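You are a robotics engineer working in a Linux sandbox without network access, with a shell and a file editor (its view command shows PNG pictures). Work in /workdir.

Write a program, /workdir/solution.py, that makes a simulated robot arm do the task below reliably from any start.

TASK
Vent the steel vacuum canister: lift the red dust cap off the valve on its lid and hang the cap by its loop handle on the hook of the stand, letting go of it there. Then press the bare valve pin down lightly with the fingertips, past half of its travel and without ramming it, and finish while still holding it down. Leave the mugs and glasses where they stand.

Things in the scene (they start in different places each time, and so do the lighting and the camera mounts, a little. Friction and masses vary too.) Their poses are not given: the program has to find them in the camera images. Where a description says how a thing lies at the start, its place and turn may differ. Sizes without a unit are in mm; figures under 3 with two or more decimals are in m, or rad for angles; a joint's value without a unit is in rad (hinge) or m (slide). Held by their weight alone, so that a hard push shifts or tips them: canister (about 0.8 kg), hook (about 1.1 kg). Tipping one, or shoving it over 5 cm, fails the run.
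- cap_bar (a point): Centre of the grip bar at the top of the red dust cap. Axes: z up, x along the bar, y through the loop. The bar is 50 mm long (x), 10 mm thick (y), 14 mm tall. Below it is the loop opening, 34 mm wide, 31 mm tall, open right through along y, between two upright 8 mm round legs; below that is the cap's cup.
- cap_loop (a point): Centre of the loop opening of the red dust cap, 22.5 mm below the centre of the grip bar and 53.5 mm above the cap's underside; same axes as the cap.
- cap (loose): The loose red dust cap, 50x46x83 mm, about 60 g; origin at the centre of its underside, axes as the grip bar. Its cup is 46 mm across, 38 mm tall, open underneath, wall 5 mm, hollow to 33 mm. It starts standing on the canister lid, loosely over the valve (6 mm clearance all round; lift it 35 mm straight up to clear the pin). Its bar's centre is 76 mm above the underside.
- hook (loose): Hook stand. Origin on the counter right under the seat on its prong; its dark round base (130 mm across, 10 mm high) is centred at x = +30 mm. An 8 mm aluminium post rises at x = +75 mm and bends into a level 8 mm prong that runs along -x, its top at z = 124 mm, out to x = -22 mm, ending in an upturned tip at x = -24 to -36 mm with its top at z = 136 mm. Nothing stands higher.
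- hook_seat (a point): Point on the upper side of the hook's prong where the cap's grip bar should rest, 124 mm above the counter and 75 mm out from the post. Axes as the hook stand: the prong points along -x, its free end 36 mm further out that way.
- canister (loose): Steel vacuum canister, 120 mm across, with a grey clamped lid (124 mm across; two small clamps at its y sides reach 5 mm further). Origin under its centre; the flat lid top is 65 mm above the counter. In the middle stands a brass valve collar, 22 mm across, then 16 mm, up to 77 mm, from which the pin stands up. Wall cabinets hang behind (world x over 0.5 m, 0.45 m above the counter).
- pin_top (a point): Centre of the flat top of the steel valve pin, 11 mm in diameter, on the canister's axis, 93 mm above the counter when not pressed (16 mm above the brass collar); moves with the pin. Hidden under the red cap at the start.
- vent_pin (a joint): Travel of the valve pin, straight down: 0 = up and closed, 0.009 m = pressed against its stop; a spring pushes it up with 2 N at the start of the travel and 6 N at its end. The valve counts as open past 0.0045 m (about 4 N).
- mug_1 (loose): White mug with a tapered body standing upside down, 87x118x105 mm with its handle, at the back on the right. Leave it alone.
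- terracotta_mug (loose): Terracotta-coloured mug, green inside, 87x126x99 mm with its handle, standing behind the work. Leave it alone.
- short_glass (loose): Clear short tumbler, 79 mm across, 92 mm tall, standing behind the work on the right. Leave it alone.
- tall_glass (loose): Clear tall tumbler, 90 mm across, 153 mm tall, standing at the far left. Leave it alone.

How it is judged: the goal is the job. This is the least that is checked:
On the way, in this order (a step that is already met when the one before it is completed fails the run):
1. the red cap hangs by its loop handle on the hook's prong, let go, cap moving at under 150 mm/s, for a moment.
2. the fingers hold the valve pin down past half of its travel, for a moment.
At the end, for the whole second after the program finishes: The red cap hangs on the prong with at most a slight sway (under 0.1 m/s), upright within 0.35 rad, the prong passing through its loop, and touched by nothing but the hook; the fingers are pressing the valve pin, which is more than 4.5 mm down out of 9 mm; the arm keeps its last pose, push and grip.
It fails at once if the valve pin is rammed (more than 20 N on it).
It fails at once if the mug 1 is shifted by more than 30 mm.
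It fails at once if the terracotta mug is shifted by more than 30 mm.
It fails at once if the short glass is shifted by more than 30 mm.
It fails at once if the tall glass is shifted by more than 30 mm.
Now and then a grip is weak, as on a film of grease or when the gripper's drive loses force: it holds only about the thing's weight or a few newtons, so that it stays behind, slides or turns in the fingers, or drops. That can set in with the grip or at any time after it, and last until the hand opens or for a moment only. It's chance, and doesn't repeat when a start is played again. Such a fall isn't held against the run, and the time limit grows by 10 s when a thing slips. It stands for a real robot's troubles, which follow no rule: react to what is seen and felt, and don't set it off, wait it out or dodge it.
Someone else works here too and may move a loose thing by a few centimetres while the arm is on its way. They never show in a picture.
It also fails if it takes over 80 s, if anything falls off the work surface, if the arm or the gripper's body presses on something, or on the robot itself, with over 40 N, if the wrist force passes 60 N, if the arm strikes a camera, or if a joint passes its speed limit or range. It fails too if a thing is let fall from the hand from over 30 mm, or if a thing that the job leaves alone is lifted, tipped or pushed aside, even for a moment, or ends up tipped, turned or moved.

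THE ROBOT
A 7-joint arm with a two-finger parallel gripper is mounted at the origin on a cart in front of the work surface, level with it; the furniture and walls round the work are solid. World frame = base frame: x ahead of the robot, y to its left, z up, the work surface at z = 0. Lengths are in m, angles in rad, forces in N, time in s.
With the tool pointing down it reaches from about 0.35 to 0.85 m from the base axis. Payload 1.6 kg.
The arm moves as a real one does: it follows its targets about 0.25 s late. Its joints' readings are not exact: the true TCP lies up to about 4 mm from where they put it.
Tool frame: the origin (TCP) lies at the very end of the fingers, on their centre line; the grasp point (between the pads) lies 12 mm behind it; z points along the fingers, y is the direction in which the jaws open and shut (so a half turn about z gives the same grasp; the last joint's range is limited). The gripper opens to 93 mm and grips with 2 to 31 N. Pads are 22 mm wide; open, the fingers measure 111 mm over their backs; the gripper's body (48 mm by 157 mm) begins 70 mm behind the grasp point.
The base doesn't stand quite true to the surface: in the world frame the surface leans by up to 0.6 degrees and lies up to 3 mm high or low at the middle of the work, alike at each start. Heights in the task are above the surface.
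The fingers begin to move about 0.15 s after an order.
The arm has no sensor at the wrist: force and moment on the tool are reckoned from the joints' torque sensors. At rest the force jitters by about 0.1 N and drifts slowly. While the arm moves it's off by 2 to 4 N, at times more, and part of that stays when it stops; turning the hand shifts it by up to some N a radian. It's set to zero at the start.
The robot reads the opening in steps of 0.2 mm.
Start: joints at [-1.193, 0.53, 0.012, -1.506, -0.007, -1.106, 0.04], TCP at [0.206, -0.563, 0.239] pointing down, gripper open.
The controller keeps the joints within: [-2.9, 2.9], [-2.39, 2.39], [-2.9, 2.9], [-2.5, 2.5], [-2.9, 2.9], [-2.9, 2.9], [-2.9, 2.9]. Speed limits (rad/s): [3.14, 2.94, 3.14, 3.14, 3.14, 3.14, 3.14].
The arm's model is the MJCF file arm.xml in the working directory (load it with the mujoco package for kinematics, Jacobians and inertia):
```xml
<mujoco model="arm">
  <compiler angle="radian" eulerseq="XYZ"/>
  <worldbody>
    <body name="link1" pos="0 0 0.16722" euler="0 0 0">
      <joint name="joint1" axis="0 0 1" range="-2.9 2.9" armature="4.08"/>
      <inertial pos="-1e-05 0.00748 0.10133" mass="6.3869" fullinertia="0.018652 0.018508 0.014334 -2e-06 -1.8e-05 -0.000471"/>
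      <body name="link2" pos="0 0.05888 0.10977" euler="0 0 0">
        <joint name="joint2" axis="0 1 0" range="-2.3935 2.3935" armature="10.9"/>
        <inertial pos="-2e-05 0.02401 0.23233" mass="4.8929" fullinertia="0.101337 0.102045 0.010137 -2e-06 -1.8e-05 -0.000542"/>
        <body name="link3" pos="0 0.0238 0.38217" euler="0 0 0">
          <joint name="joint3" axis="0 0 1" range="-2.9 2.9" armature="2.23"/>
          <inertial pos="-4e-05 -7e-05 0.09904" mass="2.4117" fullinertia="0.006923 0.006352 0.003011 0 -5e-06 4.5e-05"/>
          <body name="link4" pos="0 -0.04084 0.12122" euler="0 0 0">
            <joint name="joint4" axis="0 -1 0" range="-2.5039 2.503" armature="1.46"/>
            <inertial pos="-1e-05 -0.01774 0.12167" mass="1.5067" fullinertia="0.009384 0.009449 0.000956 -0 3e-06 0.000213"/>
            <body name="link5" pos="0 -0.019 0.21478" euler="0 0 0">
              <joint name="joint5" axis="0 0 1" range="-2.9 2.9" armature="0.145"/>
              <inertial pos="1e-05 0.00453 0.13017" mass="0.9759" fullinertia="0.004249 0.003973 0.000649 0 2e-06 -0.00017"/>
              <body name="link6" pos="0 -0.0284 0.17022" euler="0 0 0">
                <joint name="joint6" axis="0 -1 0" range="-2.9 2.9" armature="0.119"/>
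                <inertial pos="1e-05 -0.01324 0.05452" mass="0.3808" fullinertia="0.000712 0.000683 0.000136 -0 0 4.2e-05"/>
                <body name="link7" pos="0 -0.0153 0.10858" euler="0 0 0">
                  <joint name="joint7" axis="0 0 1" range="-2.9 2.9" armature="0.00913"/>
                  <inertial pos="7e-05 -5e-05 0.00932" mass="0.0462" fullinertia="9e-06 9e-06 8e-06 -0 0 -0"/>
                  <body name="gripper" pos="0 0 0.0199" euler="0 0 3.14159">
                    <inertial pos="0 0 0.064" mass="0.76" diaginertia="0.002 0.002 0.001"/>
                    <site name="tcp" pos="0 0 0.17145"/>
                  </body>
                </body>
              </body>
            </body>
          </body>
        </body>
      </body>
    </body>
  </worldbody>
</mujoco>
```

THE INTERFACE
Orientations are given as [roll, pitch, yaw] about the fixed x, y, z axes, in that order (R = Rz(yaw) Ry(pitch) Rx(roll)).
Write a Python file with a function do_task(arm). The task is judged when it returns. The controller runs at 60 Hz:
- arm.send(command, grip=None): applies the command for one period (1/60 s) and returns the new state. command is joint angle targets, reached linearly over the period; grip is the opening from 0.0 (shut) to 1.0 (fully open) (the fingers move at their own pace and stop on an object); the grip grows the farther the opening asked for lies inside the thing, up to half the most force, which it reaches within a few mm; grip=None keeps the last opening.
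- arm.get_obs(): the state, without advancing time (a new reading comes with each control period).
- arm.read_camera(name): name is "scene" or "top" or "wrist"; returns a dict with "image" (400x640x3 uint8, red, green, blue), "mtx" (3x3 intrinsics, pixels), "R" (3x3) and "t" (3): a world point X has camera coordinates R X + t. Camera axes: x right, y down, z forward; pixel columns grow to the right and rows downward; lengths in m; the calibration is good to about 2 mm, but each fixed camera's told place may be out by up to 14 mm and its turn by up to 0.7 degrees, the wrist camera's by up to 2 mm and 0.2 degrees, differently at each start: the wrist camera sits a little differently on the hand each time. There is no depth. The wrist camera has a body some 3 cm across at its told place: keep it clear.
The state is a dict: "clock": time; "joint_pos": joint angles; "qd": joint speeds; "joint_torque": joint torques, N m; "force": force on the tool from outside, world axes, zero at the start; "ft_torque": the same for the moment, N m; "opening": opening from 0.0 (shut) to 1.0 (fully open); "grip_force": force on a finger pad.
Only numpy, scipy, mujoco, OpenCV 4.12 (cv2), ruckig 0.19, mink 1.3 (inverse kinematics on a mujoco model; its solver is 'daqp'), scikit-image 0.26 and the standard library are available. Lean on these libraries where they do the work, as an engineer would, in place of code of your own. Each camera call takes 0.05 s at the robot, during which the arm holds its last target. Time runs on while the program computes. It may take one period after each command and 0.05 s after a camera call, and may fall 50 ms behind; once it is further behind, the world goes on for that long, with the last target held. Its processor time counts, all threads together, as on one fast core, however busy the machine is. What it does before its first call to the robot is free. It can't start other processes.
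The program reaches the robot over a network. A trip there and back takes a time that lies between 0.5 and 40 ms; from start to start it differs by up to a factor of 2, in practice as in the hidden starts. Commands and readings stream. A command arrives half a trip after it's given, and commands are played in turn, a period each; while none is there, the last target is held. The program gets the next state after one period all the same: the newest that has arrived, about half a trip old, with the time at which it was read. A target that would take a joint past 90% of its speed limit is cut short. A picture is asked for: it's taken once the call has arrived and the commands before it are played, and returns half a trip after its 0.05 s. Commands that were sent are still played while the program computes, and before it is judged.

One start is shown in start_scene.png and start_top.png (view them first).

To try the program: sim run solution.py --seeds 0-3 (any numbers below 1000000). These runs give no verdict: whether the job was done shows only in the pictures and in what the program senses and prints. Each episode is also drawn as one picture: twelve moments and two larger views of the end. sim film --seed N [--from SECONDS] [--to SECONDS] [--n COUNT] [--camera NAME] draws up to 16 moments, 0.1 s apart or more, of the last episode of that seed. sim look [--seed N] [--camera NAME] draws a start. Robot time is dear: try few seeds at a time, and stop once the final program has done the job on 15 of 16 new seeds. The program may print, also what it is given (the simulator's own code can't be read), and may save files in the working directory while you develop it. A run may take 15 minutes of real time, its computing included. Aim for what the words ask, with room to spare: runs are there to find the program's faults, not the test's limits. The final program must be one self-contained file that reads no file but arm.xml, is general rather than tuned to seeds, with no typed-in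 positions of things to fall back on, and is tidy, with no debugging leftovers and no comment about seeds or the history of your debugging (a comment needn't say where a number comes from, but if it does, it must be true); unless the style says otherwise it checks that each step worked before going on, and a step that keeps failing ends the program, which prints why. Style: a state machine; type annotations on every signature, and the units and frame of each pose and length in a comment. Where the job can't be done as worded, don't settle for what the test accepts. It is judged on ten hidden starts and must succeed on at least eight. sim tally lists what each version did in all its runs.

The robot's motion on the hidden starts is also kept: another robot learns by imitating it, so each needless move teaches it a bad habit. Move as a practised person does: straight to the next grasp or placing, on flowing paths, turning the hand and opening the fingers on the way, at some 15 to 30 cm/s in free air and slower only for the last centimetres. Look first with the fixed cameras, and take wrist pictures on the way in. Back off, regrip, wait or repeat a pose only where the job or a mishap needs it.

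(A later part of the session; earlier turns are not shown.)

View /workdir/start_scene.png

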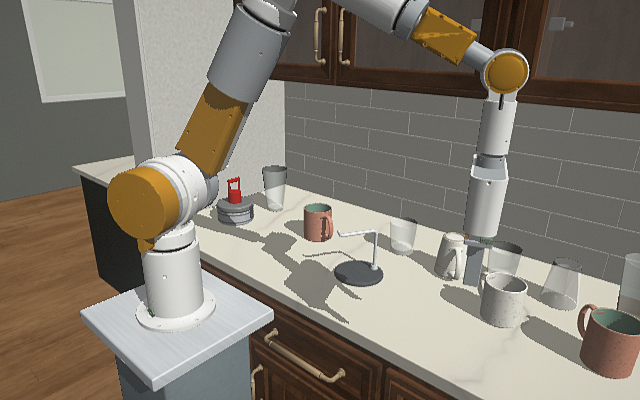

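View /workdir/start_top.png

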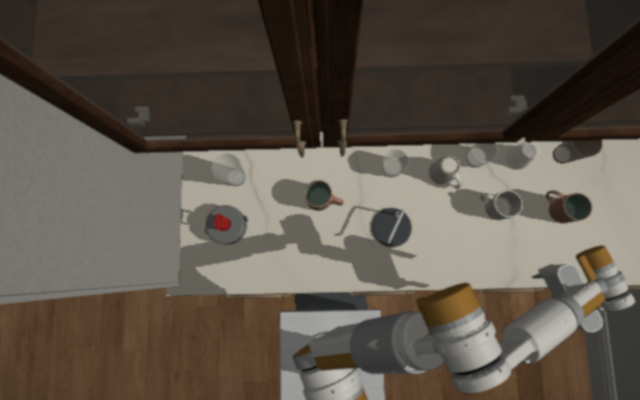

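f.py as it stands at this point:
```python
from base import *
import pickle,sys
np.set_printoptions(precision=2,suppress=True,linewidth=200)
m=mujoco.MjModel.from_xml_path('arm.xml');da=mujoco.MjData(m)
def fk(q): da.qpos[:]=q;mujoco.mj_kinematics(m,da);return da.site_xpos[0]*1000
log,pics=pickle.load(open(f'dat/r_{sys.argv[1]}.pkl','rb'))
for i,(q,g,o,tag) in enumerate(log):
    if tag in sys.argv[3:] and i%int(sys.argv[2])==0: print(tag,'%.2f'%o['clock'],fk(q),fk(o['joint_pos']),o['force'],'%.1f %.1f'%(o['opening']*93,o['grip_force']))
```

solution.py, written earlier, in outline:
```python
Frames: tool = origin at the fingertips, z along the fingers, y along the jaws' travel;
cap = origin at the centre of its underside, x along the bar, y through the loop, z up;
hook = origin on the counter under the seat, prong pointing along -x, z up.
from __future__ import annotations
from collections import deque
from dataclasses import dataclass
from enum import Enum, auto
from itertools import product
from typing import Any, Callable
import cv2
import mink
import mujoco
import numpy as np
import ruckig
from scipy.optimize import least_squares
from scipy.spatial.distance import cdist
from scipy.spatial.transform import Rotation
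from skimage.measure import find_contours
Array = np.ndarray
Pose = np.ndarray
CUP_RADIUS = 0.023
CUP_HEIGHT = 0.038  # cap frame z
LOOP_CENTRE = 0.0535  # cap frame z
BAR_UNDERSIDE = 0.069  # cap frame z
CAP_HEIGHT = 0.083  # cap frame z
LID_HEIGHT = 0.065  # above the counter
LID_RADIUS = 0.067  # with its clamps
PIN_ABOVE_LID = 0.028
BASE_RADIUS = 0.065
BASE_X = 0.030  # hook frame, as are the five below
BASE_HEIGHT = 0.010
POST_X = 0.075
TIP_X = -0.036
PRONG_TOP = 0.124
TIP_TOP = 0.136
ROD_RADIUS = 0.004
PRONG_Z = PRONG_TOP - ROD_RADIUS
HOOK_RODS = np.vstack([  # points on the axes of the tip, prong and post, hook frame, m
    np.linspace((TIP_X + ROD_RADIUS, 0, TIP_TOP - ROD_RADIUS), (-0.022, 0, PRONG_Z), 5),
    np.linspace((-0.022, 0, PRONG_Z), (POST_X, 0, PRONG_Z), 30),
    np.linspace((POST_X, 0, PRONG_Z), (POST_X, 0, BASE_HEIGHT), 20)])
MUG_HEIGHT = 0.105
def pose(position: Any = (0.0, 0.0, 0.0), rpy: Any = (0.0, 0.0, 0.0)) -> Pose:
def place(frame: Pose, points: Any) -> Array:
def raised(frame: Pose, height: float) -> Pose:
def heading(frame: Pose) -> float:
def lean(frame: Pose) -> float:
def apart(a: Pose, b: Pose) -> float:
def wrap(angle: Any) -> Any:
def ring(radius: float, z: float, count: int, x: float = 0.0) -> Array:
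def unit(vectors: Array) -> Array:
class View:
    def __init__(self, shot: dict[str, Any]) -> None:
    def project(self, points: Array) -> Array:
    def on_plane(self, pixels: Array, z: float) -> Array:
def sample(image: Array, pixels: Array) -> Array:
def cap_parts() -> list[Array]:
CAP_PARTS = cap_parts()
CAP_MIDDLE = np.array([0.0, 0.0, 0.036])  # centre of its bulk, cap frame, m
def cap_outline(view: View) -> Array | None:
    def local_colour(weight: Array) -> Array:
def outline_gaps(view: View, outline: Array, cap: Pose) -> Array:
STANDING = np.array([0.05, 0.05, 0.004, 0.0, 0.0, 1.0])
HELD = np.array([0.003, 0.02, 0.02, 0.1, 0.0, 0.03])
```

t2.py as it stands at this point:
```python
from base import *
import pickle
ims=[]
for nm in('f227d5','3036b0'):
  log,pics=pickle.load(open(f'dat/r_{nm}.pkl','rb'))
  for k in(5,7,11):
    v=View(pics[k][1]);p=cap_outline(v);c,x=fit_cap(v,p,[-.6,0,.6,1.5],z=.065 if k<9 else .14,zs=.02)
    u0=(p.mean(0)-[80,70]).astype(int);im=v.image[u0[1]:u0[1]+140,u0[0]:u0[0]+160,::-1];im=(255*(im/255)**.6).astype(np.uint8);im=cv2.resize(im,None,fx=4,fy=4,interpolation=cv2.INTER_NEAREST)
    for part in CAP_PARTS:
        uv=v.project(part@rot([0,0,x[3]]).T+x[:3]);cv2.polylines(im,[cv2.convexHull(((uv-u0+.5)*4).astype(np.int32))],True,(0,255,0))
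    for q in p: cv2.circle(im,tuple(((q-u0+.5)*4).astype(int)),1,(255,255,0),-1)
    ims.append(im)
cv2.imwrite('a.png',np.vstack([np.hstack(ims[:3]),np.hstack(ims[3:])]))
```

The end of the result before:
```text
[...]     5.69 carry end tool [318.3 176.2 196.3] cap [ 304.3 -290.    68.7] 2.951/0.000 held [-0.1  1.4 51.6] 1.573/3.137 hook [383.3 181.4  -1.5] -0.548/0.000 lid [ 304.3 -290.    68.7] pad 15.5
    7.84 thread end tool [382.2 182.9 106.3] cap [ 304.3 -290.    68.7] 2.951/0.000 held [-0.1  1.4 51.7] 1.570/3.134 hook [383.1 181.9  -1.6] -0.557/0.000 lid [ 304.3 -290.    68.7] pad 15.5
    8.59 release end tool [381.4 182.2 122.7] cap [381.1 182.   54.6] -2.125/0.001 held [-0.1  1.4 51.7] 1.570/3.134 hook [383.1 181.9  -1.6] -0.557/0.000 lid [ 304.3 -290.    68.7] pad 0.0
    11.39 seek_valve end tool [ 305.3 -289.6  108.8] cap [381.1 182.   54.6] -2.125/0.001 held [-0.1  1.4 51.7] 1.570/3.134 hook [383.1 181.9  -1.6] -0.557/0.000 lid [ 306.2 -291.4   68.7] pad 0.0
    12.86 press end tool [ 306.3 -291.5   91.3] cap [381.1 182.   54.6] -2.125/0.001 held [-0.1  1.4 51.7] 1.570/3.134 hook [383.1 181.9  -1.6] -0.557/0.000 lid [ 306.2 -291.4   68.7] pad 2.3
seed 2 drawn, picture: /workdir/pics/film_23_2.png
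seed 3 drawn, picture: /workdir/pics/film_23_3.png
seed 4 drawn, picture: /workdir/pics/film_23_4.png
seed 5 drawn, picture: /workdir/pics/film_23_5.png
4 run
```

View /workdir/pics/film_23_2.png

```bash
cd /workdir; cat > pl.py <<'E'
from solution import *
import pickle,sys
k=Kinematics();rows=[]
for nm in sys.argv[1:]:
    log,pics=pickle.load(open(f'dat/r_{nm}.pkl','rb'))
    t=np.array([l[2]['clock'] for l in log]);P=np.array([k.forward(l[2]['joint_pos'])[:3,3] for l in log])
    tt=np.arange(t[0],t[-1],1/60);Pi=np.c_[[np.interp(tt,t,P[:,i]) for i in range(3)]].T
    v=np.linalg.norm(Pi[3:]-Pi[:-3],axis=1)*20;im=np.full((330,1800,3),255,np.uint8);sc=1800/max(16,t[-1])
    for y in(0,.1,.2,.3): cv2.line(im,(0,int(320-y*900)),(1800,int(320-y*900)),(210,210,210))
    for p in pics: cv2.line(im,(int(p[2]['clock']*sc),0),(int(p[2]['clock']*sc),330),(150,230,150))
    def pl(x,y,c): cv2.polylines(im,[np.c_[x*sc,320-y*900].astype(np.int32)],False,c,1,16)
    pl(tt[1:-2],v,(255,0,0));pl(t,P[:,2],(0,0,255));pl(t,np.array([l[2]['grip_force'] for l in log])/100,(0,0,0))
    last=''
    for l in log:
        if l[3]!=last: last=l[3];cv2.putText(im,f"{last} {l[2]['clock']:.1f}",(int(l[2]['clock']*sc),12+14*(len(last)%3)),0,.4,(0,0,0))
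    rows.append(im)
cv2.imwrite('a.png',np.vstack(rows))
E
python pl.py 94dac3 398153 f51398 63af45; python f.py f51398 4 press
```

View /workdir/a.png

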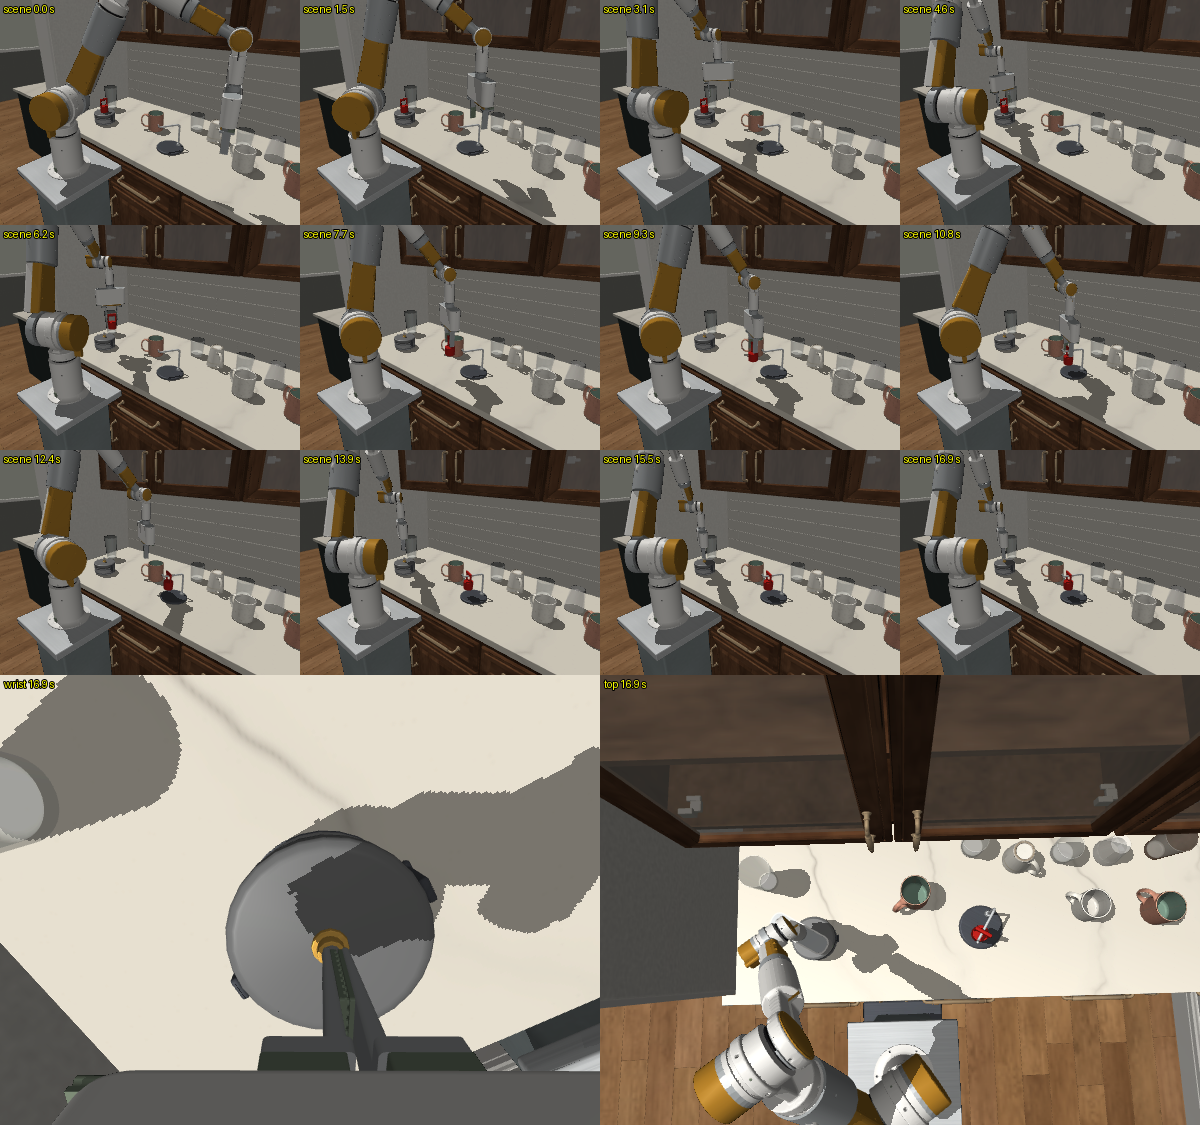

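```text
press 12.99 [430.36 175.52  96.54] [430.2  175.15 101.06] [ 4.24 -1.41  1.02] 0.5 0.0
press 13.06 [430.55 175.46  95.75] [430.12 175.24  99.22] [ 3.6  -0.88  1.13] 0.5 0.0
press 13.12 [430.55 175.46  94.95] [430.36 175.43  98.42] [ 3.83 -0.71  1.37] 0.5 0.0
press 13.19 [430.55 175.46  94.15] [430.71 175.58  97.92] [ 3.8  -0.46  1.95] 0.5 0.0
press 13.26 [430.55 175.46  93.35] [430.87 175.67  97.23] [ 4.11 -0.36  2.04] 0.5 0.0
press 13.32 [430.55 175.46  92.55] [430.85 175.66  96.31] [ 4.26 -0.02  2.34] 0.5 0.0
press 13.39 [430.55 175.46  91.75] [430.76 175.62  95.28] [ 4.64 -0.01  2.35] 0.5 0.0
press 13.46 [430.55 175.46  90.95] [430.66 175.57  94.27] [4.3  0.12 1.77] 0.5 0.0
press 13.53 [430.55 175.46  90.51] [430.65 175.56  93.39] [ 3.89 -0.21  3.72] 0.5 1.0
press 13.59 [430.55 175.46  89.89] [430.65 175.57  92.61] [ 3.98 -0.14  4.16] 0.5 1.2
press 13.66 [430.55 175.46  89.09] [430.64 175.55  91.87] [4.1  0.31 4.51] 0.5 1.3
press 13.72 [430.55 175.46  88.29] [430.63 175.55  91.21] [4.27 0.25 4.69] 0.5 1.5
press 13.79 [430.55 175.46  87.49] [430.64 175.55  90.55] [4.13 0.07 4.79] 0.5 1.6
press 13.86 [430.55 175.46  87.04] [430.63 175.54  89.81] [ 4.38 -0.13  5.01] 0.5 1.8
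press 13.93 [430.55 175.46  87.03] [430.63 175.54  89.04] [4.74 0.   5.37] 0.5 2.0
press 13.99 [430.55 175.46  87.03] [430.62 175.52  88.31] [ 4.86 -0.2   5.5 ] 0.5 2.1
press 14.06 [430.55 175.46  87.03] [430.62 175.53  87.76] [ 4.66 -0.35  6.28] 0.5 2.2
press 14.12 [430.55 175.46  87.03] [430.62 175.53  87.45] [ 4.74 -0.39  6.25] 0.5 2.3
press 14.19 [430.55 175.46  87.03] [430.62 175.53  87.32] [ 4.81 -0.37  6.33] 0.5 2.3
press 14.26 [430.55 175.46  87.03] [430.62 175.53  87.26] [ 4.82 -0.23  6.31] 0.5 2.3
```

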